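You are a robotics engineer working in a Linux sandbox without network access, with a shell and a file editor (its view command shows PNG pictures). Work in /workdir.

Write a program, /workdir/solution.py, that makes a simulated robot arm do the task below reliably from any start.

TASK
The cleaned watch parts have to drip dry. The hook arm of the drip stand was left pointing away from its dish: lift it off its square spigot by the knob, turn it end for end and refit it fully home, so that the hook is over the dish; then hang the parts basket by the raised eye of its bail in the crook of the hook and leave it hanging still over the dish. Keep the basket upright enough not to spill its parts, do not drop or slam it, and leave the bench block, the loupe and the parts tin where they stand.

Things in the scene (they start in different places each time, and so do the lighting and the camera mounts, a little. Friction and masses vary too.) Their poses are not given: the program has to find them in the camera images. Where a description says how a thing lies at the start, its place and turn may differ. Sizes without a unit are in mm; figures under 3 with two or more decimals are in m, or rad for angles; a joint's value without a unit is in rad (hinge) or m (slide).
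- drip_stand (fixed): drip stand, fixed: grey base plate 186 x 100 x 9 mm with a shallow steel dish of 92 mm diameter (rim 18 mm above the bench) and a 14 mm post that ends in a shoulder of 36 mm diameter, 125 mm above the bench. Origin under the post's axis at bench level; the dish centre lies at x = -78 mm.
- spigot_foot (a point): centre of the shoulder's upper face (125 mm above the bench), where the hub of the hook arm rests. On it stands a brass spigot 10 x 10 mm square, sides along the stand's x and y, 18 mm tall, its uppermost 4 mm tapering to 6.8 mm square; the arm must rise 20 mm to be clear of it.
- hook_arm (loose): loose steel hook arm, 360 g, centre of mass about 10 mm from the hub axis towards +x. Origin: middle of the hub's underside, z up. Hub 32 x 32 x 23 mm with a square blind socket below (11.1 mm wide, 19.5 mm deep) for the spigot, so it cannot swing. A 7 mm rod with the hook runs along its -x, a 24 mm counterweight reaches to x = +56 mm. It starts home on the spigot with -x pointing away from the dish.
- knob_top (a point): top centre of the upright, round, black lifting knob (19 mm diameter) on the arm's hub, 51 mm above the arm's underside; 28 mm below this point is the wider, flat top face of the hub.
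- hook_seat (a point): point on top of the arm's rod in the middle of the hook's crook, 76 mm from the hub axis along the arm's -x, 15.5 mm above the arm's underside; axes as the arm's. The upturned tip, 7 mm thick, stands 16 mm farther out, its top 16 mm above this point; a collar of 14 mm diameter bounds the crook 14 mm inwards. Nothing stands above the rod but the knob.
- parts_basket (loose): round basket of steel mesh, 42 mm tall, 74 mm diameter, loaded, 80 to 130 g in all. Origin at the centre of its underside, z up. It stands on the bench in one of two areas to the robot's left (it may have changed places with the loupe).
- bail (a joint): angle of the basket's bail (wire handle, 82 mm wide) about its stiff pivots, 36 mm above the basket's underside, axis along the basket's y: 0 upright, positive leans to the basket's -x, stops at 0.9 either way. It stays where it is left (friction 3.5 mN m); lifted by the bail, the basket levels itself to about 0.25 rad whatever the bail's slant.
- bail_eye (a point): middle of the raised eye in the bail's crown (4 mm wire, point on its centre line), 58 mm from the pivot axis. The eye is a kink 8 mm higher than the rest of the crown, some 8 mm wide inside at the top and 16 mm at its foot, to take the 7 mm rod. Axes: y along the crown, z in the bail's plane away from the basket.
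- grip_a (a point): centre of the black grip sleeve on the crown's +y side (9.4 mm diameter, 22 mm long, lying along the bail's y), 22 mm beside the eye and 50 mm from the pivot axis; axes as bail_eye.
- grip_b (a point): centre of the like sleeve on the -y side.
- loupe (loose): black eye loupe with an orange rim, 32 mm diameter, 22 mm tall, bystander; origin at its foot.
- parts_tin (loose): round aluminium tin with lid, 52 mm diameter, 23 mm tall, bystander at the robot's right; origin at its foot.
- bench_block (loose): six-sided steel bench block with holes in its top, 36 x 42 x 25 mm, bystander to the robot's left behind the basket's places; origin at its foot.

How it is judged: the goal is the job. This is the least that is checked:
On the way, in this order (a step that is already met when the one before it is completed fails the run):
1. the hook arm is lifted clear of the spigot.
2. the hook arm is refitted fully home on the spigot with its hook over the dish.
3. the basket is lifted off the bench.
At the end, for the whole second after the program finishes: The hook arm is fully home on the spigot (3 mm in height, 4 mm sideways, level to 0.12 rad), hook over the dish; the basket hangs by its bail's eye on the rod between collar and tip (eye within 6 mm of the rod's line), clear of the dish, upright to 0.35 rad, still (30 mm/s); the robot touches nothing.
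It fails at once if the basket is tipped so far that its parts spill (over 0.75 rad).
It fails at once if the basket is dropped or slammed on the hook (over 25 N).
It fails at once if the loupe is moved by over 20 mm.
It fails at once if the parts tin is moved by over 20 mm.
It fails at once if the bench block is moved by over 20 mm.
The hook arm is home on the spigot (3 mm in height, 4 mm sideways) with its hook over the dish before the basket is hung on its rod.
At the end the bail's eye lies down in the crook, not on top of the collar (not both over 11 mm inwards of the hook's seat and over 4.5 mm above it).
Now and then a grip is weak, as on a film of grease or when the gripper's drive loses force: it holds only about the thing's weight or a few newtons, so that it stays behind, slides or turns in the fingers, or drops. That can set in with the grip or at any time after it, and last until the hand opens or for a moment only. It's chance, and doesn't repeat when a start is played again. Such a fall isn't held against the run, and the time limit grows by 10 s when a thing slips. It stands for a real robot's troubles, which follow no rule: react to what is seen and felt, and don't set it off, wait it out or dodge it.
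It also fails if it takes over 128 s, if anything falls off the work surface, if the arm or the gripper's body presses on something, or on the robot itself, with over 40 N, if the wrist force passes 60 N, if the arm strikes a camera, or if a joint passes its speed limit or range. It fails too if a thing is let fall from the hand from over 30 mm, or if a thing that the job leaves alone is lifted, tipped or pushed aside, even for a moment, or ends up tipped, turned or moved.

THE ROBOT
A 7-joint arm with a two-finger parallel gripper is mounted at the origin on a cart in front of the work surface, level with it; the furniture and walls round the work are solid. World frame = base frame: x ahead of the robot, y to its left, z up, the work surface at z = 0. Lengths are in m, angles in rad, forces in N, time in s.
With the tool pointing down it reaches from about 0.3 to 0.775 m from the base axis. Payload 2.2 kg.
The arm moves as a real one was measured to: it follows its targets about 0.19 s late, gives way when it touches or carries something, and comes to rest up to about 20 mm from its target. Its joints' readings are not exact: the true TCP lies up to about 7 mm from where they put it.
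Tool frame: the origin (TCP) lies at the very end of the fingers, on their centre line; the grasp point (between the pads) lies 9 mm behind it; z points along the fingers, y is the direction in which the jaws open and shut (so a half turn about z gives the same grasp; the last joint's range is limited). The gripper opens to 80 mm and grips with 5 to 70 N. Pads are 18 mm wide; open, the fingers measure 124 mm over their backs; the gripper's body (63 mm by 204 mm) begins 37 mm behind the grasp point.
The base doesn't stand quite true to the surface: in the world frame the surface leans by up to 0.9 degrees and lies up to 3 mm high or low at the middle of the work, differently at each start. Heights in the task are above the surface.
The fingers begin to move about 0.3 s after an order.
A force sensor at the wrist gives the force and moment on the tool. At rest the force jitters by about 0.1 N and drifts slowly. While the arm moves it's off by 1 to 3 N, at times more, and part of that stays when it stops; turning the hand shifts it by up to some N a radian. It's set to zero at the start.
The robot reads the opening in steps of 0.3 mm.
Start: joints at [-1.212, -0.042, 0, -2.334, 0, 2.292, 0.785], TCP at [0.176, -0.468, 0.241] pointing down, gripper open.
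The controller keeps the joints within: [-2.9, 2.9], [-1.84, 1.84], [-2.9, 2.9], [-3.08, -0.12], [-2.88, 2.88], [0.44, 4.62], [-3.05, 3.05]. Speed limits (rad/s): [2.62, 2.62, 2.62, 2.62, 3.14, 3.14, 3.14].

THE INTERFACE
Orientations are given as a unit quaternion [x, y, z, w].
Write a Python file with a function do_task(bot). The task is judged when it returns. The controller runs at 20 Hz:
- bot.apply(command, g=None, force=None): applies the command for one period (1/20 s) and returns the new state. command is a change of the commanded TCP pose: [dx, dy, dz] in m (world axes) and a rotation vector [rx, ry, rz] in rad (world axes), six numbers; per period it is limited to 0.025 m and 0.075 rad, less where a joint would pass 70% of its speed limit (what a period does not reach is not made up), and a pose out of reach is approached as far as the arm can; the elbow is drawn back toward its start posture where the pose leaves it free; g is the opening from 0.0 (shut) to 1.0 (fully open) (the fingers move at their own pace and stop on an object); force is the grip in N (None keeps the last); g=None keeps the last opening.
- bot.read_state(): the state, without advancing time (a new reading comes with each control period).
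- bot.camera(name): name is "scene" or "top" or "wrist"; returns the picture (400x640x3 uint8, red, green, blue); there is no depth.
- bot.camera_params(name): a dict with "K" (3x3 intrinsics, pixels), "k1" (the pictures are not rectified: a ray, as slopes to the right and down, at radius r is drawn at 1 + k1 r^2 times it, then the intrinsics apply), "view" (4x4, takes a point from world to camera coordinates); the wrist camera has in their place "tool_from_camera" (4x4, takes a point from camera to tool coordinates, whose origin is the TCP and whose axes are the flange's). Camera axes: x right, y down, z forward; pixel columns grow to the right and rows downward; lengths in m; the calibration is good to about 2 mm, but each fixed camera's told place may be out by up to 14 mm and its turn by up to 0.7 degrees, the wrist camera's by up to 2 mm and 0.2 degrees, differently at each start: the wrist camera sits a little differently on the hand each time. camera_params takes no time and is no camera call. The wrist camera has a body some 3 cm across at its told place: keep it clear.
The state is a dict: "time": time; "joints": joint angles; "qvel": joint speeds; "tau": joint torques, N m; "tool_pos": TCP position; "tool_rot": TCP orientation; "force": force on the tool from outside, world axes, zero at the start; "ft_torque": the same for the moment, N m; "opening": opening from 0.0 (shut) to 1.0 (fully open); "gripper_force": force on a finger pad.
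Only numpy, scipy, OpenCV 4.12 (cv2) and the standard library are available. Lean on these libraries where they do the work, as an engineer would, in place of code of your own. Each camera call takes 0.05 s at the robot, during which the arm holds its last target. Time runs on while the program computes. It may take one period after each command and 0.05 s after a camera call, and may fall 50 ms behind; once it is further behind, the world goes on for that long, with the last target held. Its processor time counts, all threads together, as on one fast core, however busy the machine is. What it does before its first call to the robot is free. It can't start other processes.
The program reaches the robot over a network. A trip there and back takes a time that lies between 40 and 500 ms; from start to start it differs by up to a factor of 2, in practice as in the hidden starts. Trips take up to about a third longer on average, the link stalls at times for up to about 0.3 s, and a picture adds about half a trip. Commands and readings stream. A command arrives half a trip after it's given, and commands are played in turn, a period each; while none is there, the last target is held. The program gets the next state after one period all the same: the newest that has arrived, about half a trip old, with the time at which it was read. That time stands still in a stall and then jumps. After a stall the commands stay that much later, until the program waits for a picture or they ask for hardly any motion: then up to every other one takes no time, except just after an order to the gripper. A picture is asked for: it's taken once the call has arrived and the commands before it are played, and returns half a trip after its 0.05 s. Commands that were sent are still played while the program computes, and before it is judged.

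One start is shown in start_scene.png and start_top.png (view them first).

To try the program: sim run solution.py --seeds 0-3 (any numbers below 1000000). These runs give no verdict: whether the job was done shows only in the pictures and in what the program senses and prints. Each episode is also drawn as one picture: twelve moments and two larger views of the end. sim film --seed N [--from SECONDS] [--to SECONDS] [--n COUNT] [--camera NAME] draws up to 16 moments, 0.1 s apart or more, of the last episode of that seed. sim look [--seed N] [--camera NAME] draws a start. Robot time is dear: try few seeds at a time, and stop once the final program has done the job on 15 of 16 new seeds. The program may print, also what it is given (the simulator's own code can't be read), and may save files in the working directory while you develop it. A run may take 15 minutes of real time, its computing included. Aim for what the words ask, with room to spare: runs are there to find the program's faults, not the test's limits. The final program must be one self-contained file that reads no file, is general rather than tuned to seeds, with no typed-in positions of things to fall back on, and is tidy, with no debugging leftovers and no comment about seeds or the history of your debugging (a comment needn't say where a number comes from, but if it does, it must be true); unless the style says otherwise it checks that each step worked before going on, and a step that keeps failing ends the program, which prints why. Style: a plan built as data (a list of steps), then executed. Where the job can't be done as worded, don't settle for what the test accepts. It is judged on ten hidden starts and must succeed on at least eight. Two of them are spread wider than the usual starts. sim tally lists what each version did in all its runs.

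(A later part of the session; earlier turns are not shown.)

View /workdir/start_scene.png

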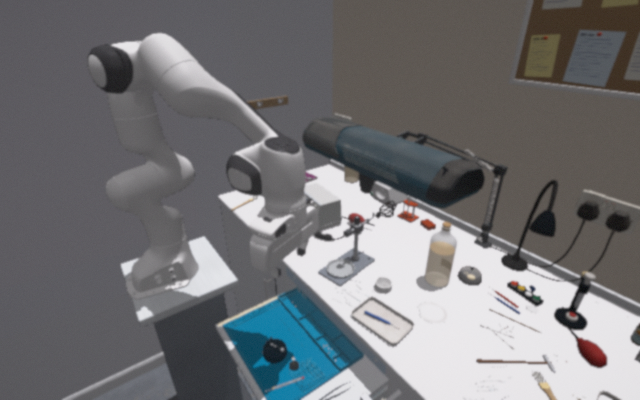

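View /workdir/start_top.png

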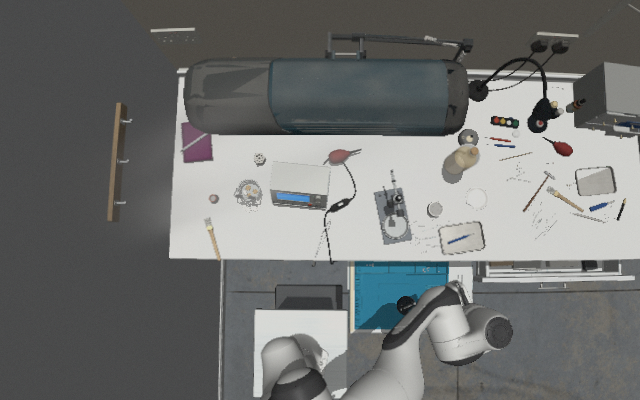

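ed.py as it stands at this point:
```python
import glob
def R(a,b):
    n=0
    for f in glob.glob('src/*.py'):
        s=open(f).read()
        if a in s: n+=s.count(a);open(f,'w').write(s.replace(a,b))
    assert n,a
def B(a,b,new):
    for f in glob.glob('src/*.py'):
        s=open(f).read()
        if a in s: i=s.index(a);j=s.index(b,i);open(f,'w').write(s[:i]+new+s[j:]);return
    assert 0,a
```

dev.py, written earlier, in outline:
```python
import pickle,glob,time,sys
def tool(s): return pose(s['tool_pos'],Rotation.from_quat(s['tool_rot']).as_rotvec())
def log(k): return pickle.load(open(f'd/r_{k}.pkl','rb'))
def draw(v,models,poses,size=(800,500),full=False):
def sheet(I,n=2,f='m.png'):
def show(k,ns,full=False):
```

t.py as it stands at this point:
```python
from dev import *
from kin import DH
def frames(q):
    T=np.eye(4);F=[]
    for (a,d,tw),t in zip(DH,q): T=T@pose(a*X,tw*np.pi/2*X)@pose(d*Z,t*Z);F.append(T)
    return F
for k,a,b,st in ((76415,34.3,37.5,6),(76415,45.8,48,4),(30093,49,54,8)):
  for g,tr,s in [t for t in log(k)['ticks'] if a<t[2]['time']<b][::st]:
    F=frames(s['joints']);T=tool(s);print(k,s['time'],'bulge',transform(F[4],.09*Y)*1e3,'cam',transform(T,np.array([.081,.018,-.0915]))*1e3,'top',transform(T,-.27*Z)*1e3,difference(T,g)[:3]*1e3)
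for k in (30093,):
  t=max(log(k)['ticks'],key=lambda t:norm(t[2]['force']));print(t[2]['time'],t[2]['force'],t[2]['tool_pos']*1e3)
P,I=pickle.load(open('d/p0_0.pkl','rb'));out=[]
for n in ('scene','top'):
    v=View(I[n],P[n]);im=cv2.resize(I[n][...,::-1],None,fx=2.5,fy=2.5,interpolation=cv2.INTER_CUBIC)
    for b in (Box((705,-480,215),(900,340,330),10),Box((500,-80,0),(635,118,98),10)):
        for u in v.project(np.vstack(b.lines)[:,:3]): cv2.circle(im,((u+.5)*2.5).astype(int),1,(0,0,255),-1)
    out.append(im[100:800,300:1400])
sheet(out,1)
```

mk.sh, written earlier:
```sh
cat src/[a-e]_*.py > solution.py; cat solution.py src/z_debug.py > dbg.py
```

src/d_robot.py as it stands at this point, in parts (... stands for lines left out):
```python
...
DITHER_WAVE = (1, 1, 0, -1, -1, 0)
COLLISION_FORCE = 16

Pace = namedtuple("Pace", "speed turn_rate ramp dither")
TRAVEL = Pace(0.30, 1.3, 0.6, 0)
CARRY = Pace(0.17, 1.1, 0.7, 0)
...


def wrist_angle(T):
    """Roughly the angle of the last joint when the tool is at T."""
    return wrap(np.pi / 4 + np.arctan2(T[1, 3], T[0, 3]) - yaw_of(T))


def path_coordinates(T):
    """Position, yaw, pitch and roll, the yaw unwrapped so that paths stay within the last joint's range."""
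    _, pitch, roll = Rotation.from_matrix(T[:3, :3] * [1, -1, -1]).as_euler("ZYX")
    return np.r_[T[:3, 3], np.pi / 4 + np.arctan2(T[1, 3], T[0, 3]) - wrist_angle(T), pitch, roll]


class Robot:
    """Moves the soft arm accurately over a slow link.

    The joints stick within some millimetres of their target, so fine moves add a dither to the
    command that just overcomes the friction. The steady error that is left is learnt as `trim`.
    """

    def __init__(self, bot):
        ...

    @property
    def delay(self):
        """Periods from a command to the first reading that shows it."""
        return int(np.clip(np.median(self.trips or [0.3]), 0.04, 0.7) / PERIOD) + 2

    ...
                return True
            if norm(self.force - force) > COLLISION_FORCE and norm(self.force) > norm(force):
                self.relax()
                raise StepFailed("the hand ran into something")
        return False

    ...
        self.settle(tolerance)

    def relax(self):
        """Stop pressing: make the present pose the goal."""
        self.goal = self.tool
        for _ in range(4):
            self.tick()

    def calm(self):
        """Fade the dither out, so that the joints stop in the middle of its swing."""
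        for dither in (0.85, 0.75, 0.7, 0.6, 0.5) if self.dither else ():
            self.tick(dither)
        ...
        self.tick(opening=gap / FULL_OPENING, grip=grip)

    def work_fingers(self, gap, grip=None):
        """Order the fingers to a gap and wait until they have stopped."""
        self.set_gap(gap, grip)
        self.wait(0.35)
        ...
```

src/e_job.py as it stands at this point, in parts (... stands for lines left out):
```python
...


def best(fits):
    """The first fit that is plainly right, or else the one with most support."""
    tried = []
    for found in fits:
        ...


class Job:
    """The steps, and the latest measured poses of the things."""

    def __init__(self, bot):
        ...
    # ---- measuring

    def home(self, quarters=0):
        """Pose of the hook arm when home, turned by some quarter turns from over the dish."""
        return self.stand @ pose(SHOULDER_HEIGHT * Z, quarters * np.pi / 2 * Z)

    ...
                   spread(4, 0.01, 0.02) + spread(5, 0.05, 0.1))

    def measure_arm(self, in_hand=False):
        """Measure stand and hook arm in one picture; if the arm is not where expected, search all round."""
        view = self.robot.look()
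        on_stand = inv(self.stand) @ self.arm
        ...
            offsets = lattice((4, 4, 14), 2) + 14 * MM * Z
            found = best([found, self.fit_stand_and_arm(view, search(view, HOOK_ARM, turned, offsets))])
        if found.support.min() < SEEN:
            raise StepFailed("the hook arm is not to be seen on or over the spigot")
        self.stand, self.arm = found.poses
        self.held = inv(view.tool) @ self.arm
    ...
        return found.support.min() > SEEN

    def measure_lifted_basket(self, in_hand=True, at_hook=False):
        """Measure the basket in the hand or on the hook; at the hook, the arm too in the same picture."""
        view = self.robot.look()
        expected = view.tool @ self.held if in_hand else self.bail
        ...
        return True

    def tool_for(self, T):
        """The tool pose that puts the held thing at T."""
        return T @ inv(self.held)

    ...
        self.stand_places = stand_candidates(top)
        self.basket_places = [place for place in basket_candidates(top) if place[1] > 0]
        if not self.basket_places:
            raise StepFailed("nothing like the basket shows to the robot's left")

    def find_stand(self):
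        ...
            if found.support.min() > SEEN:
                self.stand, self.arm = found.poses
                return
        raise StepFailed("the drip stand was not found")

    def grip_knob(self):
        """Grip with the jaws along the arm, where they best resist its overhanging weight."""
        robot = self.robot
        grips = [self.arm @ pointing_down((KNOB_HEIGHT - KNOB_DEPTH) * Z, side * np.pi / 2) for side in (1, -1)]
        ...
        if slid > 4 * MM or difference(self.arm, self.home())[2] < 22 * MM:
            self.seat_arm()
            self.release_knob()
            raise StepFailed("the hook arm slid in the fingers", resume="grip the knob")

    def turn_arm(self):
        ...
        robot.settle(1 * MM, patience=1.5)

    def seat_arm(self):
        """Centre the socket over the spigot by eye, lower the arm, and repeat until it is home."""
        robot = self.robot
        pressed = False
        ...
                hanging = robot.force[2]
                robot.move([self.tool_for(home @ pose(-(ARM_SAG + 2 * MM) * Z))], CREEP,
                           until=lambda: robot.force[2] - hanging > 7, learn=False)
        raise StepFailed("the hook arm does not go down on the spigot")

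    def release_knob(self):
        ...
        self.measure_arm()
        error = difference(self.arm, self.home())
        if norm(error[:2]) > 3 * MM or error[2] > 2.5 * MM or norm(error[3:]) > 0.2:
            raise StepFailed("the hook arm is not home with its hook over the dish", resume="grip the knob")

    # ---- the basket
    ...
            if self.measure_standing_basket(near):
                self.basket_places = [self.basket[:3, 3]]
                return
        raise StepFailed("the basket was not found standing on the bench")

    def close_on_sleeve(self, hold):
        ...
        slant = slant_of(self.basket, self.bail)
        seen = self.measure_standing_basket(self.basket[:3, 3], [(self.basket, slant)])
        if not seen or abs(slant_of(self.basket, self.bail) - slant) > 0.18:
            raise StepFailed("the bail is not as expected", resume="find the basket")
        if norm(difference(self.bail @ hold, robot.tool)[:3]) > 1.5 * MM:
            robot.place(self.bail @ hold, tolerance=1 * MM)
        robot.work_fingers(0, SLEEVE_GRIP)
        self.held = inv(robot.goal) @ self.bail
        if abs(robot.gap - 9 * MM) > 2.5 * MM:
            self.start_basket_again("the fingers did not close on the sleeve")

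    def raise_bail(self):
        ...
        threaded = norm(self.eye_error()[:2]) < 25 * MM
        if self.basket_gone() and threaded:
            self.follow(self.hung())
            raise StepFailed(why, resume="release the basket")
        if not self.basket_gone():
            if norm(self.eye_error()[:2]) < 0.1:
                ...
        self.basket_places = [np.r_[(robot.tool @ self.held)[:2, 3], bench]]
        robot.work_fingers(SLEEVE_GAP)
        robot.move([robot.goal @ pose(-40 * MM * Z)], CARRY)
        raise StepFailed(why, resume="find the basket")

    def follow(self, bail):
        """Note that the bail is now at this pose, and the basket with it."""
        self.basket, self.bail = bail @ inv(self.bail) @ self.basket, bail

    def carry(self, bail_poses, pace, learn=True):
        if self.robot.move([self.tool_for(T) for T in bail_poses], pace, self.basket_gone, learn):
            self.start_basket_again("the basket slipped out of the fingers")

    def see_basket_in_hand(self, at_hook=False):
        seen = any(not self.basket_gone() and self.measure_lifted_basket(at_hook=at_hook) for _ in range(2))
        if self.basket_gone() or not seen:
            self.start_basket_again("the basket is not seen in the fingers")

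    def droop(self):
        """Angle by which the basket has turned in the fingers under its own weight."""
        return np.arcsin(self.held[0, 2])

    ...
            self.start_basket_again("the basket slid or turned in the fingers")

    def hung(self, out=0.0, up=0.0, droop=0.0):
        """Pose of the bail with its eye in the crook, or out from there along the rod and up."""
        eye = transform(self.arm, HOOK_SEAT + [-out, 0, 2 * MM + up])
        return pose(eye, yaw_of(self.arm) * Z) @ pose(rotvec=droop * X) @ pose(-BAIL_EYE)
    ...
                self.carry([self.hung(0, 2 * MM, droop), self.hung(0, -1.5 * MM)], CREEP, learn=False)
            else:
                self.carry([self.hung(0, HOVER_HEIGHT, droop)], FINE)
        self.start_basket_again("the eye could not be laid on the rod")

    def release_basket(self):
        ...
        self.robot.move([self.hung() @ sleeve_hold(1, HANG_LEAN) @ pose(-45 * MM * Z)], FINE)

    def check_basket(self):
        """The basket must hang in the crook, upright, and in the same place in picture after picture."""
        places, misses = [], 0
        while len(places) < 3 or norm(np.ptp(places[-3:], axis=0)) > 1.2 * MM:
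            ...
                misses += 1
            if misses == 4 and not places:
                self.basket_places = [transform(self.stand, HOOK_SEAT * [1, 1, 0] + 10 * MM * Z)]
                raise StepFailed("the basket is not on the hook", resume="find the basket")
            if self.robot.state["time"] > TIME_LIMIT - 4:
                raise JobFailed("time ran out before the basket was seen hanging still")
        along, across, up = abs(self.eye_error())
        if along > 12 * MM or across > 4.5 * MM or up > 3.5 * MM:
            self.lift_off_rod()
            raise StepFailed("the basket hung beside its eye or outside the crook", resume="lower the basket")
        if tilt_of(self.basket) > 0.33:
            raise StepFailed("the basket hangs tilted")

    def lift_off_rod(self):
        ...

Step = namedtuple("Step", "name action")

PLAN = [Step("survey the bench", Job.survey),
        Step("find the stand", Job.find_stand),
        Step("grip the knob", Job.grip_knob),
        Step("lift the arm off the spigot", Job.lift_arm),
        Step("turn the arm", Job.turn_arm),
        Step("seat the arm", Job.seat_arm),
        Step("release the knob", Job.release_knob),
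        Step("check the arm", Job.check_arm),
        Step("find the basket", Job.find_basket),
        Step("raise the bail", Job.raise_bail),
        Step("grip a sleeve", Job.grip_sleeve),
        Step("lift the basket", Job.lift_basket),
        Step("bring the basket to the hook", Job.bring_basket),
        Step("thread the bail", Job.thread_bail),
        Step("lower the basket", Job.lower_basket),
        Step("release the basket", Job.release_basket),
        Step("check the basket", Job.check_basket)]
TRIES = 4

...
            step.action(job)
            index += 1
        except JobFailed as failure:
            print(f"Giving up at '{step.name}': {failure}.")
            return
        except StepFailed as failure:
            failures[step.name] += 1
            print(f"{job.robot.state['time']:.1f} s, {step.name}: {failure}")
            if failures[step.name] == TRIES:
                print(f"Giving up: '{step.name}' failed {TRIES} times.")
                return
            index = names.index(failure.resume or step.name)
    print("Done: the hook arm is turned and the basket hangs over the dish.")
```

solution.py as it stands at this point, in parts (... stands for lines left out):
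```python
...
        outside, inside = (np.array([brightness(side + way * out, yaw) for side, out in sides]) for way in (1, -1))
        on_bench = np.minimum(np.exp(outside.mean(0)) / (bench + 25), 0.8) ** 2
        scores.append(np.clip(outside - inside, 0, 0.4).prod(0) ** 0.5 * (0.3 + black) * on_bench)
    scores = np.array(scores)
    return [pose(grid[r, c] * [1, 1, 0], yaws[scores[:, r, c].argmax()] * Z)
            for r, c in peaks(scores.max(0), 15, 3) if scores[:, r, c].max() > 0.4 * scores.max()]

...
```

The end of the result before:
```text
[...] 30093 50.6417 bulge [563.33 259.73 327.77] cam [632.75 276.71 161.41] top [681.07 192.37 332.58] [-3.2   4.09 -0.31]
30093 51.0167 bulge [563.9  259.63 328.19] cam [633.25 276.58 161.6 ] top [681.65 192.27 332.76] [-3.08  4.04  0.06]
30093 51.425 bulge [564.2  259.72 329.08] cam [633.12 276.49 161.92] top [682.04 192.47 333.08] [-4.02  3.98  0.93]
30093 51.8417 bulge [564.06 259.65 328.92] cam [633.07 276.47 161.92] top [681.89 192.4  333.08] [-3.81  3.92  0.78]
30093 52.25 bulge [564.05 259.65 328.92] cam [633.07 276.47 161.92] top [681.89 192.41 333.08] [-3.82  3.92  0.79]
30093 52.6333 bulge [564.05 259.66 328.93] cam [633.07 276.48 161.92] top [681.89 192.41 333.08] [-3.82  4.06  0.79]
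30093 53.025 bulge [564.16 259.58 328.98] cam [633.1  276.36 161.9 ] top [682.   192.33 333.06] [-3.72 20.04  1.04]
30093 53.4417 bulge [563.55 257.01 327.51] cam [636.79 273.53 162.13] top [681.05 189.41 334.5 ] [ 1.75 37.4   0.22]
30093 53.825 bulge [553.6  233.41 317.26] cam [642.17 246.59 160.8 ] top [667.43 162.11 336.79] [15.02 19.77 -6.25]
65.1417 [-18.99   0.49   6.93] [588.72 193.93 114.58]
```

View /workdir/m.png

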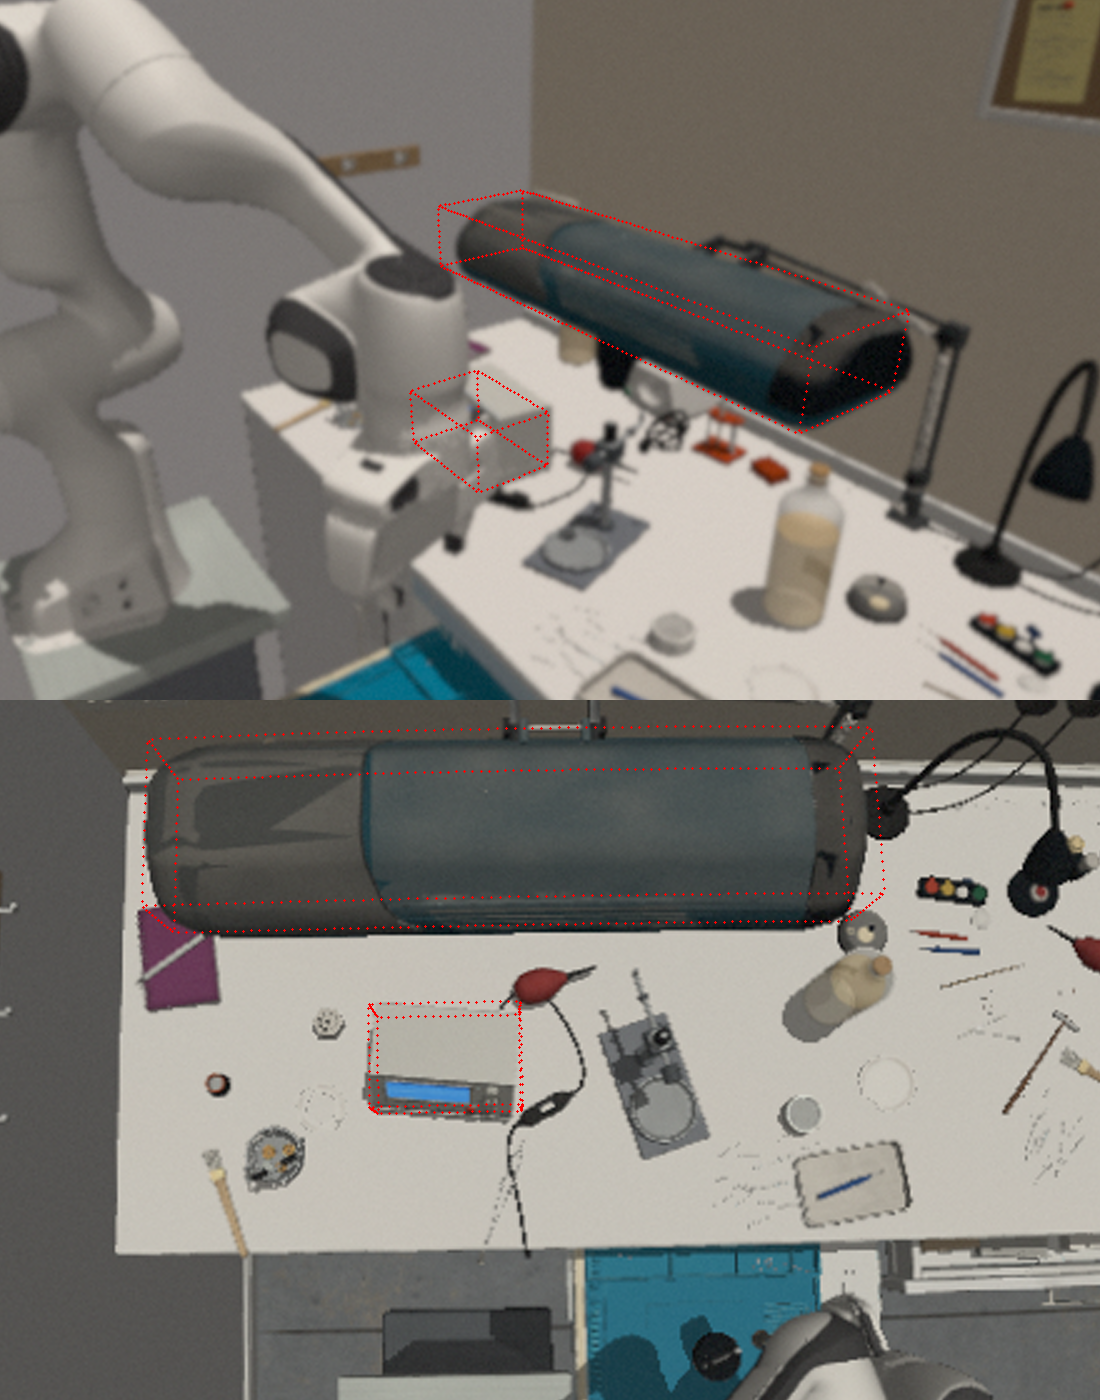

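```bash
cd /workdir; cat > src/d_robot.py <<'E'
# ---------------------------------------------------------------- the robot

PERIOD = 0.05
FULL_OPENING = 80 * MM
LINKS = [pose(a * X, twist * np.pi / 2 * X) @ pose(d * Z)
         for a, d, twist in ((0, 0.333, 0), (0, 0, -1), (0, 0.316, 1), (0.0825, 0, 1),
                             (-0.0825, 0.384, -1), (0, 0, 1), (0.088, 0, 1))]
HAND = pose(0.2192 * Z, -np.pi / 4 * Z)
JOINT_STIFFNESS = np.diag([40, 30, 50, 25, 35, 25, 10])
TOOL_STIFFNESS = np.diag([400, 400, 400, 15, 15, 15])
JOINT_FRICTION = np.array([0.8, 1.4, 0.78, 1.1, 0.65, 0.6, 0.38])      # N m
DITHER = 1.6 * np.array([1, -1, 1, -1, -1, 1, -1])                     # torques as multiples of the friction
DITHER_WAVE = (1, 1, 0, -1, -1, 0)
MAX_TRIM = np.repeat([25 * MM, 0.08], 3)
COLLISION_FORCE = 14

Pace = namedtuple("Pace", "speed turn_rate ramp dither")
TRAVEL = Pace(0.30, 1.2, 0.6, 0)
CARRY = Pace(0.17, 1.1, 0.6, 0)
SLOW = Pace(0.07, 0.35, 0.4, 0)
FINE = Pace(0.055, 0.35, 0.3, 1)
CREEP = Pace(0.02, 0.15, 0.2, 1)


def kinematics(joints):
    """The tool's pose and its Jacobian."""
    T, frames = np.eye(4), []
    for link, angle in zip(LINKS, joints):
        T = T @ link @ pose(rotvec=angle * Z)
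        frames.append(T)
    tool, frames = T @ HAND, np.array(frames)
    axes = frames[:, :3, 2]
    return tool, np.c_[np.cross(axes, tool[:3, 3] - frames[:, :3, 3]), axes].T


def wrist_angle(T):
    """Roughly the angle of the last joint when the tool is at T."""
    return wrap(np.pi / 4 + np.arctan2(T[1, 3], T[0, 3]) - yaw_of(T))


def path_coordinates(T):
    """Position, yaw, pitch and roll, the yaw unwrapped so that paths stay within the last joint's range."""
    _, pitch, roll = Rotation.from_matrix(T[:3, :3] * [1, -1, -1]).as_euler("ZYX")
    return np.r_[T[:3, 3], np.pi / 4 + np.arctan2(T[1, 3], T[0, 3]) - wrist_angle(T), pitch, roll]


def path_pose(c):
    return pose(c[:3], c[3] * Z) @ pose(rotvec=c[4] * Y) @ pose(rotvec=(c[5] + np.pi) * X)


# Keep-out boxes (low corner, high corner) round the workplace's fixed furniture.
FURNITURE = np.array([[(0.70, -0.48, 0.21), (0.90, 0.34, 0.33)],        # bench lamp
                      [(0.50, -0.09, 0.00), (0.64, 0.125, 0.10)],       # instrument
                      [(-1.0, 0.49, -1.0), (2.00, 1.00, 2.00)]])        # left wall
# Balls (x, y, z, radius) that cover the gripper's body, the camera and the wrist, in the tool frame.
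HAND_BALLS = MM * np.array([(x, y, z, 10) for x in (-21, 0, 21) for y in np.linspace(-92, 92, 11) for z in (-56, -90, -122)]
                           + [(81, 18, -92, 16), (55, 0, -140, 30)] + [(0, 0, z, 47) for z in range(-300, -140, 30)])


def clearance(tool, boxes, frame=np.eye(4)):
    """Least distance from hand, camera and wrist to boxes that are given in `frame`."""
    left = unit(np.cross(tool[:3, 3] * [1, 1, 0], tool[:3, 2]))
    forearm_end = tool[:3, 3] - 0.219 * tool[:3, 2] - 0.088 * np.cross(tool[:3, 2], left) + 0.09 * left
    centres = transform(inv(frame), np.vstack([transform(tool, HAND_BALLS[:, :3]), forearm_end]))[:, None]
    beyond = np.maximum(boxes[:, 0] - centres, centres - boxes[:, 1])
    distances = norm(beyond.clip(0), axis=2) + beyond.max(2).clip(None, 0)
    return (distances.min(1) - np.r_[HAND_BALLS[:, 3], 0.06]).min()


class Robot:
    """Moves the soft arm accurately over a slow link.

    The joints stick within some millimetres of their target, so fine moves add a dither to the
    command that just overcomes the friction. The steady error that is left is learnt as `trim`.
    """

    def __init__(self, bot):
        self.bot, self.state = bot, bot.read_state()
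        self.goal = self.command = self.expected = self.tool
        self.joints = np.array(self.state["joints"])    # estimate of the commanded joint angles
        self.trim = np.zeros(6)
        self.sag = 0.0                                  # allowance for the weight in the hand
        self.ticks = 0
        self.dither = 0.0
        self.trips = []
        self.sent = deque([self.tool] * 30, 30)
        self.readings = deque([self.state], len(DITHER_WAVE))

    @property
    def tool(self):
        return pose(self.state["tool_pos"], Rotation.from_quat(self.state["tool_rot"]).as_rotvec())

    @property
    def gap(self):
        return self.state["opening"] * FULL_OPENING

    @property
    def delay(self):
        """Periods from a command to the first reading that shows it."""
        return int(np.clip(np.median(self.trips or [0.3]), 0.04, 0.7) / PERIOD) + 2

    def mean(self, key):
        """A reading averaged over one cycle of the dither."""
        return np.mean([reading[key] for reading in self.readings], axis=0)

    def tick(self, dither=0.0, learn=False, opening=None, grip=None):
        """Command the goal for one period, within the controller's limits so that no motion is lost."""
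        reached, J = kinematics(self.joints)
        to_joints = np.linalg.pinv(J)
        target = displaced(raised(self.goal, self.sag), self.trim)
        if dither:
            torques = (JOINT_STIFFNESS + J.T @ TOOL_STIFFNESS @ J) @ to_joints
            shake = np.linalg.lstsq(torques / JOINT_FRICTION[:, None], DITHER, rcond=None)[0]
            target = displaced(target, dither * shake * DITHER_WAVE[self.ticks % len(DITHER_WAVE)])
        change = difference(target, self.command)
        change /= max(1, norm(change[:3]) / 0.024, norm(change[3:]) / 0.074, abs(to_joints @ change).max() / 0.08)
        self.command = displaced(self.command, change)
        elbow_drift = (np.eye(7) - to_joints @ J) @ (self.state["joints"] - self.joints)
        self.joints += to_joints @ difference(self.command, reached) + 0.05 * elbow_drift

        last_time = self.state["time"]
        self.state = self.bot.apply(change, opening, grip)
        self.readings.append(self.state)
        self.ticks += 1
        self.dither = dither

        self.sent.append(displaced(self.goal, self.trim))
        self.expected = displaced(self.expected, 0.2 * difference(self.sent[-self.delay], self.expected))
        if learn and self.state["time"] > last_time:
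            underway = difference(self.sent[-1], self.expected) / np.repeat([3 * MM, 0.015], 3)
            self.trim += 0.055 / (1 + underway ** 4) * (difference(self.expected, self.tool) - self.trim)
            self.trim = np.clip(self.trim, -MAX_TRIM, MAX_TRIM)

    def move(self, waypoints, pace, until=None, learn=True):
        """Run smoothly through the waypoints; stop and return True as soon as until() holds."""
        knots = np.array([path_coordinates(T) for T in [self.goal, *waypoints]])
        legs = np.diff(knots, axis=0)
        durations = np.maximum(norm(legs[:, :3], axis=1) / pace.speed, norm(legs[:, 3:], axis=1) / pace.turn_rate)
        times = np.r_[0, np.cumsum(durations + 1e-3)]
        clock = np.arange(-pace.ramp, times[-1] + pace.ramp + (self.delay + 3) * PERIOD, PERIOD)
        window = np.hanning(round(pace.ramp / PERIOD) + 2)
        path = np.array([np.convolve(np.interp(clock, times, k), window / window.sum(), "valid") for k in knots.T]).T
        limit = max(COLLISION_FORCE, norm(self.mean("force")) + 3)
        for coordinates in path:
            self.goal = path_pose(coordinates)
            self.tick(pace.dither, learn and pace.dither)
            if until and until():
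                if pace.dither:
                    self.relax()
                return True
            if norm(self.mean("force")) > limit:
                self.relax()
                raise StepFailed("the hand ran into something")
        return False

    def settle(self, tolerance, patience=1.6):
        for _ in range(round(patience / PERIOD)):
            miss = (self.goal[:3, 3] - self.mean("tool_pos")) * [1, 1, 0.6]
            if norm(miss) < tolerance and norm(difference(self.goal, self.tool)[3:]) < 0.025:
                break
            self.tick(dither=1, learn=True)

    def place(self, T, tolerance=1.2 * MM):
        self.move([T], FINE)
        self.settle(tolerance)

    def relax(self):
        """Stop pressing: make the present pose the goal."""
        self.goal = self.tool
        for _ in range(3):
            self.tick()

    def calm(self):
        """Fade the dither out, so that the joints stop in the middle of its swing."""
        for dither in (0.85, 0.75, 0.65, 0.5) if self.dither else ():
            self.tick(dither)
        self.tick()

    def order_gap(self, gap, grip=None):
        self.tick(self.dither, opening=gap / FULL_OPENING, grip=grip)

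    def work_fingers(self, gap, grip=None):
        """Order the fingers to a gap and wait until they have stopped."""
        self.order_gap(gap, grip)
        moving_by = self.ticks + self.delay + 6
        self.calm()
        gaps = {}
        while self.ticks < moving_by + 40:
            self.tick()
            if self.ticks >= moving_by:
                gaps[self.state["time"]] = self.gap
            if abs(self.gap - gap) < MM or len(gaps) >= 5 and np.ptp(list(gaps.values())[-5:]) < 0.4 * MM:
                break

    def look(self, name="wrist"):
        self.calm()
        asked = self.state["time"]
        image = self.bot.camera(name)
        self.state = self.bot.read_state()
        if name != "wrist":
            return View(image, self.bot.camera_params(name))
        self.trips.append((self.state["time"] - asked - PERIOD) / 1.5)
        return View(image, self.bot.camera_params(name), self.tool, self.state["opening"])


E
cat > src/e_job.py <<'E'
# ---------------------------------------------------------------- the job

TIME_LIMIT = 128
SEEN = 0.55                     # least support for a fit to be believed
GRIP = 60                       # N
KNOB_GAP, SLEEVE_GAP = 50 * MM, 32 * MM
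KNOB_HOLD = 30 * MM             # height of the finger tips above the hook arm's underside
ARM_SAG, BASKET_SAG = 6 * MM, 2 * MM
ARM_LIFT = 26 * MM
SOCKET_PLAY = [0.4 * MM, 0.4 * MM, 0.02]
CARRY_HEIGHT = 58 * MM          # of the basket's underside: above the bystanders, yet no long fall
FRONT_STRIP = 0.41              # x of the open strip of bench in front of the instrument
HANG_LEAN = 0.19                # of the fingers towards the post, so that the gripper's body clears the knob
THREAD_HEIGHT = 31 * MM         # of the eye above its seat while it passes over the hook's tip
STAND_OFF = 48 * MM             # of the eye from its seat before that
HOVER_HEIGHT = 14 * MM          # of the eye above its seat while it is centred
ARM_BOXES = MM * np.array([[(-97, -7, 5), (56, 7, 32)], [(-18, -18, -125), (18, 18, 52)]])


def spread(shift_mm, tilt, turn):
    return [shift_mm * MM] * 3 + [tilt, tilt, turn]


def best(fits):
    """The first fit that is plainly right, or else the one with most support."""
    tried = []
    for found in fits:
        if found.support.min() > 0.85:
            return found
        tried.append(found)
    return max(tried, key=lambda found: found.support.sum())


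def viewpoint(target, yaw, height):
    """Tool pose `height` above a point for looking at it, drawn in until it is clear of the furniture."""
    T = pointing_down(target + height * Z, yaw)
    while clearance(T, FURNITURE) < 40 * MM:
        T = max((pose(-10 * MM * axis) @ T for axis in (X, Y, -Z)), key=lambda T: clearance(T, FURNITURE))
    return T


def sleeve_hold(side, lean, skew=0.0):
    """Tool pose on the bail's +y or -y sleeve: camera towards -y, fingers leaning to +x and skewed to +y."""
    return (pose((SLEEVE + 0.5 * MM * Y) * [1, side, 1], -lean * Y) @ pose(rotvec=skew * X)
            @ pointing_down(-8.5 * MM * Z, -np.pi / 2))


HANG_HOLD = sleeve_hold(1, HANG_LEAN)       # has the eye between the fingers and the camera


def slant_of(basket, bail):
    lean = basket[:3, :3].T @ bail[:3, 2]
    return np.arctan2(lean[0], lean[2])


class Job:
    """The steps, and the latest measured poses of the things."""

    def __init__(self, bot):
        self.robot = Robot(bot)
        self.stand = self.arm = self.basket = self.bail = None
        self.held = None                # pose of the held thing in the tool frame
        self.stand_places, self.basket_places = [], []
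        self.basket_view_yaw = np.pi / 2
        self.bench_z = None             # height of the bench between stand and basket
        self.ready_to_hang = False      # the bail is upright and gripped as HANG_HOLD
        self.in_the_open = False        # the basket stands where there is room to swing its bail

    # ---- measuring

    def home(self, quarters=0):
        """Pose of the hook arm when home, turned by some quarter turns from over the dish."""
        return self.stand @ pose(SHOULDER_HEIGHT * Z, quarters * np.pi / 2 * Z)

    def arm_turn(self):
        return yaw_of(inv(self.stand) @ self.arm)

    def arm_rise(self):
        return (inv(self.home()) @ self.arm)[2, 3]

    def nearest_home(self):
        return self.home(round(self.arm_turn() / (np.pi / 2)))

    def hung(self, out=0.0, up=0.0, droop=0.0):
        """Pose of the bail with its eye in the crook, or out from there along the rod and up."""
        eye = transform(self.arm, HOOK_SEAT + [-out, 0, 2 * MM + up])
        return pose(eye, yaw_of(self.arm) * Z) @ pose(rotvec=droop * X) @ pose(-BAIL_EYE)

    def eye_error(self):
        """How far the eye is from its place in the crook: along the rod, across it, and in height."""
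        return abs(transform(inv(self.arm) @ self.bail, BAIL_EYE) - HOOK_SEAT - 2 * MM * Z)

    def droop(self):
        """Angle by which the basket has turned in the fingers under its own weight."""
        return np.arcsin(self.held[0, 2])

    def tool_for(self, T):
        """The tool pose that puts the held thing at T."""
        return T @ inv(self.held)

    def measure_arm(self, in_hand=False):
        """Measure stand and hook arm in one picture; if the arm is not where expected, search all round."""
        view = self.robot.look()
        stand = search(view, STAND, [self.stand], lattice((7, 7, 0), 1))
        moved = stand @ inv(self.stand)

        def fit_from(arm):
            return fit(view, [STAND, HOOK_ARM], lambda v: [displaced(stand, v[:6]), displaced(arm, v[6:])],
                       spread(4, 0.01, 0.02) + spread(5, 0.05, 0.1))

        found = fit_from(view.tool @ self.held if in_hand else moved @ self.arm)
        if found.support[1] < 0.75:
            turned = [moved @ raised(self.home(quarters), 14 * MM) for quarters in np.arange(0, 4, 1 / 16)]
            rough = search(view, HOOK_ARM, turned, lattice((4, 4, 14), 2))
            tipped = [rough @ pose(rotvec=(a, b, 0)) for a in (0, -0.12, 0.12) for b in (0, 0.06, 0.12)]
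            found = best([found] + [fit_from(search(view, HOOK_ARM, [T], lattice((4, 4, 4), 2))) for T in tipped])
        if found.support.min() < SEEN:
            raise StepFailed("the hook arm is not to be seen on or over the spigot")
        self.stand, self.arm = found.poses
        self.held = inv(view.tool) @ self.arm

    def measure_standing_basket(self, near, expected=()):
        """Measure the basket near a place. Its two sides are alike: -y is taken to face the camera."""
        view = self.robot.look()

        def fit_from(basket, slant):
            def place(v):
                return [displaced(basket, v[:6]), bail_pose(displaced(basket, v[:6]), slant + v[6])]
            return fit(view, [BASKET, BAIL], place, spread(6, 0.02, 0.2) + [0.2])

        found = best(fit_from(*guess) for guess in [*expected, *basket_guesses(view, near)])
        if found.support.min() < SEEN or found.support.mean() < 0.68:
            return False
        flipped = found.poses[0][:3, 1] @ view.tool[:3, 0] > 0
        self.basket, self.bail = (T @ pose(rotvec=flipped * np.pi * Z) for T in found.poses)
        return True

    def measure_lifted_basket(self, in_hand=True, at_hook=False):
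        """Measure the basket in the hand or on the hook; at the hook, the arm too in the same picture."""
        view = self.robot.look()
        expected = view.tool @ self.held if in_hand else self.bail
        hinge = SLEEVE if in_hand else BAIL_EYE

        def about_hinge(bail, change):
            return displaced(bail @ pose(hinge), change) @ pose(-hinge)

        def fit_bail(rough):
            return fit(view, [BAIL], lambda v: [about_hinge(rough, v)], spread(3, 0.1, 0.05))

        found = fit_bail(expected)
        if found.support[0] < 0.78:
            offsets = lattice((3, 3, 8), 1.5) if in_hand else lattice((14, 14, 10), 2)
            drooped = [about_hinge(expected, np.r_[0, 0, 0, a * expected[:3, 0]]) for a in np.arange(-0.24, 0.41, 0.08)]
            found = best([found] + [fit_bail(search(view, BAIL, [T], offsets)) for T in drooped])
        bail = found.poses[0]
        swung = [bail @ inv(bail_pose(np.eye(4), slant)) for slant in np.arange(-0.36, 0.37, 0.04)]
        slant = slant_of(search(view, BASKET, swung, lattice((1, 1, 0), 1)), bail)
        arm = search(view, HOOK_ARM, [self.home() @ pose(rotvec=self.arm_turn() * Z)], lattice((10, 12, 0), 1))

        def place(v):
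            moved = about_hinge(bail, v[:6])
            poses = [moved @ inv(bail_pose(np.eye(4), slant + v[6])), moved]
            if at_hook:
                moved = displaced(arm, v[7:13])
                poses += [moved, moved @ pose((*v[13:15], -SHOULDER_HEIGHT), (v[15] - self.arm_turn()) * Z)]
            return poses

        found = fit(view, [BASKET, BAIL] + [HOOK_ARM, STAND] * at_hook, place,
                    spread(1, 0.02, 0.02) + [0.03] + (spread(4, 0.01, 0.02) + SOCKET_PLAY) * at_hook)
        if found.support[1:].min() < SEEN:
            return False
        self.basket, self.bail = found.poses[:2]
        self.held = inv(view.tool) @ self.bail
        if at_hook:
            self.arm, self.stand = found.poses[2:]
        return True

    def grip_weak(self):
        return max(reading["gripper_force"] for reading in self.robot.readings) < 0.4 * GRIP

    # ---- the hook arm

    def survey(self):
        top = self.robot.look("top")
        self.stand_places = stand_candidates(top)
        self.basket_places = [place for place in basket_candidates(top) if place[1] > 0]
        if not self.basket_places:
            raise StepFailed("nothing like the basket shows to the robot's left")

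    def find_stand(self):
        robot = self.robot
        robot.order_gap(KNOB_GAP)
        arm_on_stand = pose(SHOULDER_HEIGHT * Z, np.pi * Z)
        for rough in self.stand_places:
            middle = transform(rough, SHOULDER_HEIGHT * Z - 30 * MM * X)
            robot.move([viewpoint(middle, yaw_of(rough) - np.pi / 2, 0.125)], TRAVEL)
            view = robot.look()
            turned = [rough @ arm_on_stand @ pose(rotvec=turn * Z) for turn in np.linspace(-0.2, 0.2, 11)]
            stand = search(view, HOOK_ARM, turned, lattice((44, 44, 0), 2)) @ inv(arm_on_stand)
            found = fit(view, [STAND, HOOK_ARM], lambda v: [displaced(stand, v), displaced(stand, v) @ arm_on_stand],
                        spread(8, 0.02, 0.1))
            if found.support.min() > SEEN:
                self.stand, self.arm = found.poses
                return
        raise StepFailed("the drip stand was not found")

    def grip_knob(self):
        """Grip with the jaws along the arm, where they best resist its overhanging weight."""
        robot = self.robot
        grips = [self.arm @ pointing_down(KNOB_HOLD * Z, side * np.pi / 2) for side in (1, -1)]
        grip = min((T for T in grips if T[0, 0] > -0.75), key=lambda T: abs(wrist_angle(T) - wrist_angle(robot.goal)))
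        hold = inv(self.arm) @ grip
        robot.move([raised(grip, KNOB_HEIGHT - KNOB_HOLD + 18 * MM)], TRAVEL)
        robot.settle(3 * MM)
        self.measure_arm()
        robot.place(self.arm @ hold)
        robot.work_fingers(0, GRIP)
        robot.relax()
        self.held = inv(hold)
        if abs(robot.gap - 19 * MM) > 3 * MM or self.grip_weak():
            self.release_knob()
            raise StepFailed("the fingers did not close firmly on the knob")

    def knob_gone(self):
        return self.robot.gap < 12 * MM

    def lift_arm(self):
        robot = self.robot
        robot.sag = ARM_SAG
        rise = 0.0
        for _ in range(2):
            robot.move([robot.goal @ pose((rise - ARM_LIFT) * Z)], FINE, self.knob_gone, learn=False)
            robot.settle(1.5 * MM, patience=0.6)
            self.measure_arm(in_hand=True)
            rise = self.arm_rise()
            if self.held[2, 3] > KNOB_HOLD + 4 * MM or self.grip_weak():
                break
            if rise > 22.5 * MM:
                return
        self.seat_arm(measured=True)
        self.release_knob()
        raise StepFailed("the grip on the knob did not hold", resume="grip the knob")

    def turn_arm(self):
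        """Turn the arm just above the spigot; the next step's first picture shows how it went."""
        self.robot.move([self.tool_for(self.home() @ pose((ARM_LIFT - MM) * Z))], CARRY, self.knob_gone)
        self.robot.settle(1.5 * MM, patience=1.2)

    def seat_arm(self, measured=False):
        """Centre the socket over the spigot by eye, lower the arm, and repeat until it is home."""
        robot = self.robot
        pressed = False
        for attempt in range(10):
            if attempt or not measured:
                self.measure_arm(in_hand=True)
            home = self.nearest_home()
            error = difference(inv(home) @ self.arm, np.eye(4))
            if error[2] < (2 if pressed else 1) * MM or self.knob_gone():
                return
            centred = abs(error[:2]).max() < min(1 + 0.2 * attempt, 1.5) * MM and norm(error[3:]) < 0.05
            pressed = centred or error[2] < 13 * MM
            if pressed:
                hanging = robot.mean("force")[2]
                robot.move([self.tool_for(home @ pose(-(ARM_SAG + 2 * MM) * Z))], CREEP,
                           until=lambda: robot.mean("force")[2] - hanging > 7, learn=False)
            else:
                hover = np.clip(error[2] - MM, 19.5 * MM, 22 * MM)
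                robot.place(self.tool_for(home @ pose((*0.15 * error[:2], hover))), tolerance=0.6 * MM)
        raise StepFailed("the hook arm does not go down on the spigot")

    def release_knob(self):
        robot = self.robot
        robot.sag = 0.0
        robot.relax()
        robot.work_fingers(KNOB_GAP)
        robot.move([at_height(robot.goal, self.arm[2, 3] + KNOB_HEIGHT + 25 * MM)], CARRY)

    def check_arm(self):
        self.measure_arm()
        error = difference(self.arm, self.home())
        if norm(error[:2]) > 3.5 * MM or error[2] > 2.5 * MM or norm(error[3:]) > 0.2:
            raise StepFailed("the hook arm is not home with its hook over the dish", resume="grip the knob")

    # ---- handling the basket

    def basket_gone(self):
        return self.robot.gap < 3 * MM

    def follow(self, bail):
        """Note that the bail is now at this pose, and the basket with it."""
        self.basket, self.bail = bail @ inv(self.bail) @ self.basket, bail

    def carry(self, tool_poses, pace, learn=True):
        """Move with the basket in the hand, and notice if it leaves the fingers."""
        if self.robot.move(tool_poses, pace, self.basket_gone, learn):
            self.lose_basket("the basket slipped out of the fingers")
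        self.follow(self.robot.goal @ self.held)

    def lose_basket(self, why):
        """The basket is not in the fingers: go back to looking for it, on the hook or on the bench."""
        robot = self.robot
        self.follow(robot.tool @ self.held)
        robot.sag = 0.0
        if norm(self.eye_error()[:2]) < 25 * MM and self.bail[2, 3] > self.hung()[2, 3] - 15 * MM:
            self.follow(self.hung())
            raise StepFailed(why, resume="release the basket")
        self.basket_places = [np.r_[self.bail[:2, 3], self.bench_z]]
        self.basket_view_yaw = yaw_of(robot.tool)
        robot.work_fingers(SLEEVE_GAP)
        raise StepFailed(why, resume="find the basket")

    def close_on_sleeve(self, hold):
        robot = self.robot
        if norm(difference(self.bail @ hold, robot.tool)[:3]) > 2 * MM:
            robot.place(self.bail @ hold, tolerance=1.5 * MM)
        robot.work_fingers(0, GRIP)
        self.held = inv(hold)
        if abs(robot.gap - 9 * MM) > 2.5 * MM:
            self.lose_basket("the fingers did not close on the sleeve")
        if self.grip_weak():
            robot.work_fingers(SLEEVE_GAP)
            raise StepFailed("the fingers did not close firmly on the sleeve")
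        self.ready_to_hang = hold is HANG_HOLD and abs(slant_of(self.basket, self.bail)) < 0.15

    def see_basket_standing(self):
        if not self.measure_standing_basket(self.basket[:3, 3], [(self.basket, slant_of(self.basket, self.bail))]):
            self.basket_places, self.basket_view_yaw = [self.basket[:3, 3]], yaw_of(self.robot.tool)
            raise StepFailed("the basket was lost from sight", resume="find the basket")

    def see_basket_in_hand(self, at_hook=False):
        seen = not self.basket_gone() and self.measure_lifted_basket(at_hook=at_hook)
        if self.basket_gone():
            self.lose_basket("the basket slipped out of the fingers")
        if not seen:
            raise StepFailed("the basket is not seen in the fingers")

    def choose_hold(self):
        """The hold that keeps clear of furniture and stand and, beyond that, is most nearly upright.

        Fingers that point far outwards would straighten the wrist into its singularity.
        """
        slant = slant_of(self.basket, self.bail)

        def cost(hold):
            tool = self.bail @ hold
            room = min(min(clearance(T, FURNITURE), clearance(T, ARM_BOXES, self.arm))
                       for T in (tool, raised(tool, CARRY_HEIGHT)))
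            outwards = tool[:2, 2] @ unit(tool[:2, 3]) - np.interp(norm(tool[:2, 3]), [0.42, 0.66], [0.08, 0.4])
            effort = 0 if hold is HANG_HOLD and abs(slant) < 0.12 else 0.1 + np.pi - tilt_of(tool)
            return effort + 0.02 * (hold[1, 3] < 0) + 100 * max(20 * MM - room, 0) + 20 * max(outwards, 0)

        return min([HANG_HOLD] + [sleeve_hold(side, slant - tilt, skew) for side in (1, -1)
                                  for tilt in (-0.2, 0, 0.1, 0.2, 0.3, 0.4) for skew in (0, 0.2, -0.15)], key=cost)

    def way_to_front(self):
        """Tool poses that take the lifted basket past the instrument to the front strip."""
        tool = self.robot.goal
        x, y, z = self.bail[:3, 3]
        if y < 0.1:
            return []
        beside = x > FRONT_STRIP + 0.05
        return [pose(beside * max(0.2 - y, 0) * Y) @ tool,
                pointing_down((FRONT_STRIP, np.clip(y, 0.22 * beside, 0.26), tool[2, 3]), yaw_of(tool))]

    # ---- the basket

    def find_basket(self):
        robot = self.robot
        robot.order_gap(SLEEVE_GAP)
        for near in self.basket_places:
            above = viewpoint(near, self.basket_view_yaw, 0.2)
            if robot.goal[2, 3] < 0.12:
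                robot.move([robot.goal @ pose(-50 * MM * Z), above], CARRY)
            else:
                robot.move([above], TRAVEL)
            if self.measure_standing_basket(near):
                if self.bench_z is None:
                    self.bench_z = (self.basket[2, 3] + self.stand[2, 3]) / 2
                return
        self.basket_places = basket_candidates(robot.look("top"))[:1]
        raise StepFailed("the basket was not found standing on the bench")

    def grip_sleeve(self):
        robot = self.robot
        hold = self.choose_hold()
        robot.move([self.bail @ hold @ pose(-35 * MM * Z)], CARRY._replace(turn_rate=0.7))
        robot.settle(3 * MM)
        self.see_basket_standing()
        self.close_on_sleeve(hold)
        away = difference(self.basket, self.open_place())
        self.in_the_open = norm(away[:2]) < 30 * MM and abs(away[5]) < 0.4

    def open_place(self):
        """Pose of the basket straight before the robot, turned so that the hand lies along the strip."""
        return pose((FRONT_STRIP, 0, self.bench_z), np.pi / 2 * Z)

    def must_regrip(self):
        return not self.ready_to_hang

    def must_move_out(self):
        return not (self.ready_to_hang or self.in_the_open)

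    def lift(self):
        self.robot.sag = BASKET_SAG
        self.in_the_open = False
        rise = self.bench_z + CARRY_HEIGHT - self.basket[2, 3]
        if rise > 15 * MM:
            self.carry([raised(self.robot.goal, rise)], SLOW)

    def move_out(self):
        """Carry the basket to where there is room to swing the bail, and stand it there."""
        robot = self.robot
        self.lift()
        skew = max(-self.held[0, 1] * 0 + self.held[2, 1], 0)
        tool = self.open_place() @ pose(rotvec=skew * X) @ pointing_down((0, 0, 0), -np.pi / 2)
        tool[:3, 3] += transform(self.open_place(), PIVOT_HEIGHT * Z) - (tool @ self.held)[:3, 3]
        self.carry([*self.way_to_front(), raised(tool, CARRY_HEIGHT), raised(tool, 25 * MM)], CARRY)
        robot.sag = 0.0
        self.carry([raised(tool, -2 * MM)], FINE._replace(speed=0.035), learn=False)
        self.basket = self.open_place()
        self.in_the_open = True

    def raise_bail(self):
        """Swing the bail upright about its pivots while the bench holds the basket level."""
        slants = np.linspace(slant_of(self.basket, self.bail), 0, 5)[1:]
        if abs(slants[0]) > 0.05:
            self.carry([self.tool_for(raised(bail_pose(self.basket, slant), -MM)) for slant in slants], SLOW)
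            self.basket = raised(self.bail, MM - PIVOT_HEIGHT)

    def regrip(self):
        robot = self.robot
        robot.work_fingers(SLEEVE_GAP)
        robot.place(self.bail @ HANG_HOLD, tolerance=2 * MM)
        self.see_basket_standing()
        self.close_on_sleeve(HANG_HOLD)
        if not self.ready_to_hang:
            raise StepFailed("the bail is not upright", resume="raise the bail")

    def lift_basket(self):
        self.lift()
        self.ready_to_hang = (self.measure_lifted_basket() and not self.grip_weak() and abs(self.droop()) < 0.12
                              and transform(self.held, SLEEVE)[2] < -4 * MM)
        if not self.ready_to_hang:
            raise StepFailed("the basket is not held well", resume="stand the basket in the open")

    def bring_basket(self):
        """Carry the basket along the front strip, turning it to face the hook."""
        before_hook = self.hung(STAND_OFF, THREAD_HEIGHT)
        x, y, z = before_hook[:3, 3]
        nearly_turned = pose((min(FRONT_STRIP, x + 0.02), y + 0.11, z), (yaw_of(self.arm) + 0.45) * Z)
        corner = pose((min(FRONT_STRIP + 0.02 - x, 0), 0.02, 0)) @ before_hook
        path = [nearly_turned] * int(self.bail[1, 3] > y + 0.1) + [corner, before_hook]
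        self.carry(self.way_to_front() + [self.tool_for(T) for T in path], CARRY)

    def thread_bail(self):
        """Look at eye and hook together, then pass the bail over the hook's tip."""
        self.robot.settle(3 * MM, patience=0.5)
        self.see_basket_in_hand(at_hook=True)
        path = (STAND_OFF - 10 * MM, THREAD_HEIGHT), (0, THREAD_HEIGHT), (0, HOVER_HEIGHT)
        self.carry([self.tool_for(self.hung(out, up, self.droop())) for out, up in path], FINE)

    def lower_basket(self):
        """Centre the eye over the rod and lower it, until it is seen lying on the rod."""
        for attempt in range(8):
            self.robot.settle(1.2 * MM, patience=0.5)
            self.see_basket_in_hand(at_hook=True)
            along, across, up = self.eye_error()
            if along < 7 * MM and across < 2.5 * MM and up < 1.5 * MM and tilt_of(self.bail) < 0.12:
                return
            if along < 5 * MM and across < min(2.2 + 0.3 * attempt, 3) * MM:
                path = self.hung(0, 7 * MM, self.droop()), self.hung(0, -1.5 * MM)
                self.carry([self.tool_for(T) for T in path], CREEP, learn=False)
            else:
                self.carry([self.tool_for(self.hung(0, HOVER_HEIGHT, self.droop()))], FINE)
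        raise StepFailed("the eye could not be laid on the rod")

    def release_basket(self):
        self.robot.sag = 0.0
        self.robot.work_fingers(SLEEVE_GAP)
        self.robot.move([self.hung() @ HANG_HOLD @ pose(-45 * MM * Z)], FINE)

    def check_basket(self):
        """The basket must hang in the crook, upright, and in the same place in picture after picture."""
        places, misses = [], 0
        while len(places) < 3 or norm(np.ptp(places[-3:], axis=0)) > 1.2 * MM:
            if TIME_LIMIT - 4 < self.robot.state["time"] and places:
                raise JobFailed("time ran out before the basket was seen hanging still")
            if self.measure_lifted_basket(in_hand=False, at_hook=True):
                places.append((inv(self.arm) @ self.bail)[:2, 3])
            else:
                misses += 1
            if misses == 4 and not places:
                self.basket_places = [transform(self.stand, HOOK_SEAT * [1, 1, 0] + 10 * MM * Z)]
                self.basket_view_yaw = yaw_of(self.robot.tool)
                raise StepFailed("the basket is not on the hook", resume="find the basket")
        along, across, up = self.eye_error()
        if along > 12 * MM or across > 4.5 * MM or up > 3.5 * MM:
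            self.robot.place(self.bail @ HANG_HOLD @ pose(-25 * MM * Z), tolerance=2 * MM)
            self.close_on_sleeve(HANG_HOLD)
            self.carry([raised(self.robot.goal, 10 * MM)], FINE)
            raise StepFailed("the basket hung beside its eye or outside the crook", resume="lower the basket")
        if tilt_of(self.basket) > 0.3:
            raise StepFailed("the basket hangs tilted")


Step = namedtuple("Step", "name action needed", defaults=[lambda job: True])

PLAN = [Step("survey the bench", Job.survey),
        Step("find the stand", Job.find_stand),
        Step("grip the knob", Job.grip_knob),
        Step("lift the arm off the spigot", Job.lift_arm),
        Step("turn the arm", Job.turn_arm),
        Step("seat the arm", Job.seat_arm),
        Step("release the knob", Job.release_knob),
        Step("check the arm", Job.check_arm),
        Step("find the basket", Job.find_basket),
        Step("grip a sleeve", Job.grip_sleeve),
        Step("stand the basket in the open", Job.move_out, needed=Job.must_move_out),
        Step("raise the bail", Job.raise_bail, needed=Job.must_regrip),
        Step("regrip for hanging", Job.regrip, needed=Job.must_regrip),
        Step("lift the basket", Job.lift_basket),
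        Step("bring the basket to the hook", Job.bring_basket),
        Step("thread the bail", Job.thread_bail),
        Step("lower the basket", Job.lower_basket),
        Step("release the basket", Job.release_basket),
        Step("check the basket", Job.check_basket)]
TRIES = 4


def do_task(bot):
    job = Job(bot)
    names = [step.name for step in PLAN]
    failures = dict.fromkeys(names, 0)
    index = 0
    while index < len(PLAN):
        step = PLAN[index]
        try:
            if step.needed(job):
                step.action(job)
            index += 1
        except JobFailed as failure:
            print(f"Giving up at '{step.name}': {failure}.")
            return
        except StepFailed as failure:
            failures[step.name] += 1
            print(f"{job.robot.state['time']:.1f} s, {step.name}: {failure}")
            if failures[step.name] == TRIES:
                print(f"Giving up: '{step.name}' failed {TRIES} times.")
                return
            index = names.index(failure.resume or step.name)
    print("Done: the hook arm is turned and the basket hangs over the dish.")
E
python3 - <<'E'
from ed import *
R("max(-self.held[0, 1] * 0 + self.held[2, 1], 0)","max(self.held[2, 1], 0)")
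R("    scores = np.array(scores)\n","    scores = np.array(scores) * (norm(grid, axis=2) < 0.76)\n")
E
sh mk.sh; cat > t.py <<'E'
from dev import *
j=Job.__new__(Job);j.arm=pose((.55,-.3,.125))
for x,y in ((.654,.166),(.62,.2),(.583,.168),(.52,.19),(.42,.15),(.57,.412),(.5,.43),(.62,.38)):
  print('view',viewpoint(np.array([x,y,0]),np.pi/2,.2)[:3,3])
  for yaw in (-.6,0,.6):
    j.basket=pose((x,y,0),(np.pi+yaw)*Z);j.bail=bail_pose(j.basket,.55);h=j.choose_hold();T=j.bail@h
    a,b=path_coordinates(viewpoint(np.array([x,y,0]),np.pi/2,.2)),path_coordinates(T@pose(-.035*Z))
    print(x,y,yaw,'side',np.sign(h[1,3]),'z in basket',(inv(j.basket)@T)[:2,2],np.array([clearance(A,FURNITURE) for A in (T,raised(T,.058))]+[min(clearance(path_pose(a+(b-a)*u),FURNITURE) for u in np.linspace(0,1,9))])*1e3)
E
python3 t.py
```

```text
view [0.55 0.17 0.2 ]
0.654 0.166 -0.6 side 1.0 z in basket [-0.39 -0.15] [19.79  8.72 24.44]
0.654 0.166 0 side -1.0 z in basket [-0.39 -0.  ] [18.03 -4.11 15.53]
0.654 0.166 0.6 side -1.0 z in basket [-0.1  0.2] [ 5.76 -0.83  6.53]
view [0.55 0.2  0.2 ]
0.62 0.2 -0.6 side 1.0 z in basket [-0.1  0. ] [25.83 23.58 27.  ]
0.62 0.2 0 side 1.0 z in basket [-0.3 -0. ] [21.58 22.29 36.31]
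0.62 0.2 0.6 side -1.0 z in basket [0.  0.2] [24.26 25.86 29.24]
view [0.55 0.17 0.2 ]
0.583 0.168 -0.6 side 1.0 z in basket [-0.1  0. ] [19.81 59.86 45.  ]
0.583 0.168 0 side -1.0 z in basket [-0. -0.] [41.6  41.13 41.13]
0.583 0.168 0.6 side -1.0 z in basket [ 0.2 -0. ] [25.56 36.39 29.49]
view [0.52 0.19 0.2 ]
0.52 0.19 -0.6 side -1.0 z in basket [-0.  0.] [29.07 79.   57.68]
0.52 0.19 0 side 1.0 z in basket [-0. -0.] [23.84 76.83 54.8 ]
0.52 0.19 0.6 side -1.0 z in basket [ 0. -0.] [41.78 85.27 65.73]
view [0.42 0.15 0.2 ]
0.42 0.15 -0.6 side 1.0 z in basket [-0.  0.] [27.2  78.2  56.62]
0.42 0.15 0 side -1.0 z in basket [-0. -0.] [29.81 79.33 58.11]
0.42 0.15 0.6 side 1.0 z in basket [ 0. -0.] [24.64 77.15 55.22]
view [0.55 0.35 0.2 ]
0.57 0.412 -0.6 side 1.0 z in basket [ 0.2  -0.15] [15.24 15.24 23.44]
0.57 0.412 0 side 1.0 z in basket [-0.   -0.15] [16.89 16.89 22.12]
0.57 0.412 0.6 side 1.0 z in basket [-0.1 -0. ] [23.07 23.07 24.92]
view [0.5  0.35 0.2 ]
0.5 0.43 -0.6 side 1.0 z in basket [ 0.2  -0.15] [-2.76 -2.76  5.44]
0.5 0.43 0 side 1.0 z in basket [-0.   -0.15] [-1.11 -1.11  4.12]
0.5 0.43 0.6 side 1.0 z in basket [-0.2  -0.15] [22.18 22.18 29.37]
view [0.55 0.35 0.2 ]
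0.62 0.38 -0.6 side 1.0 z in basket [-0.   -0.15] [29.58 23.5  26.58]
0.62 0.38 0 side 1.0 z in basket [-0.3 -0. ] [35.5  22.29 35.5 ]
0.62 0.38 0.6 side 1.0 z in basket [ 0. -0.] [29.23 24.92 18.8 ]
```

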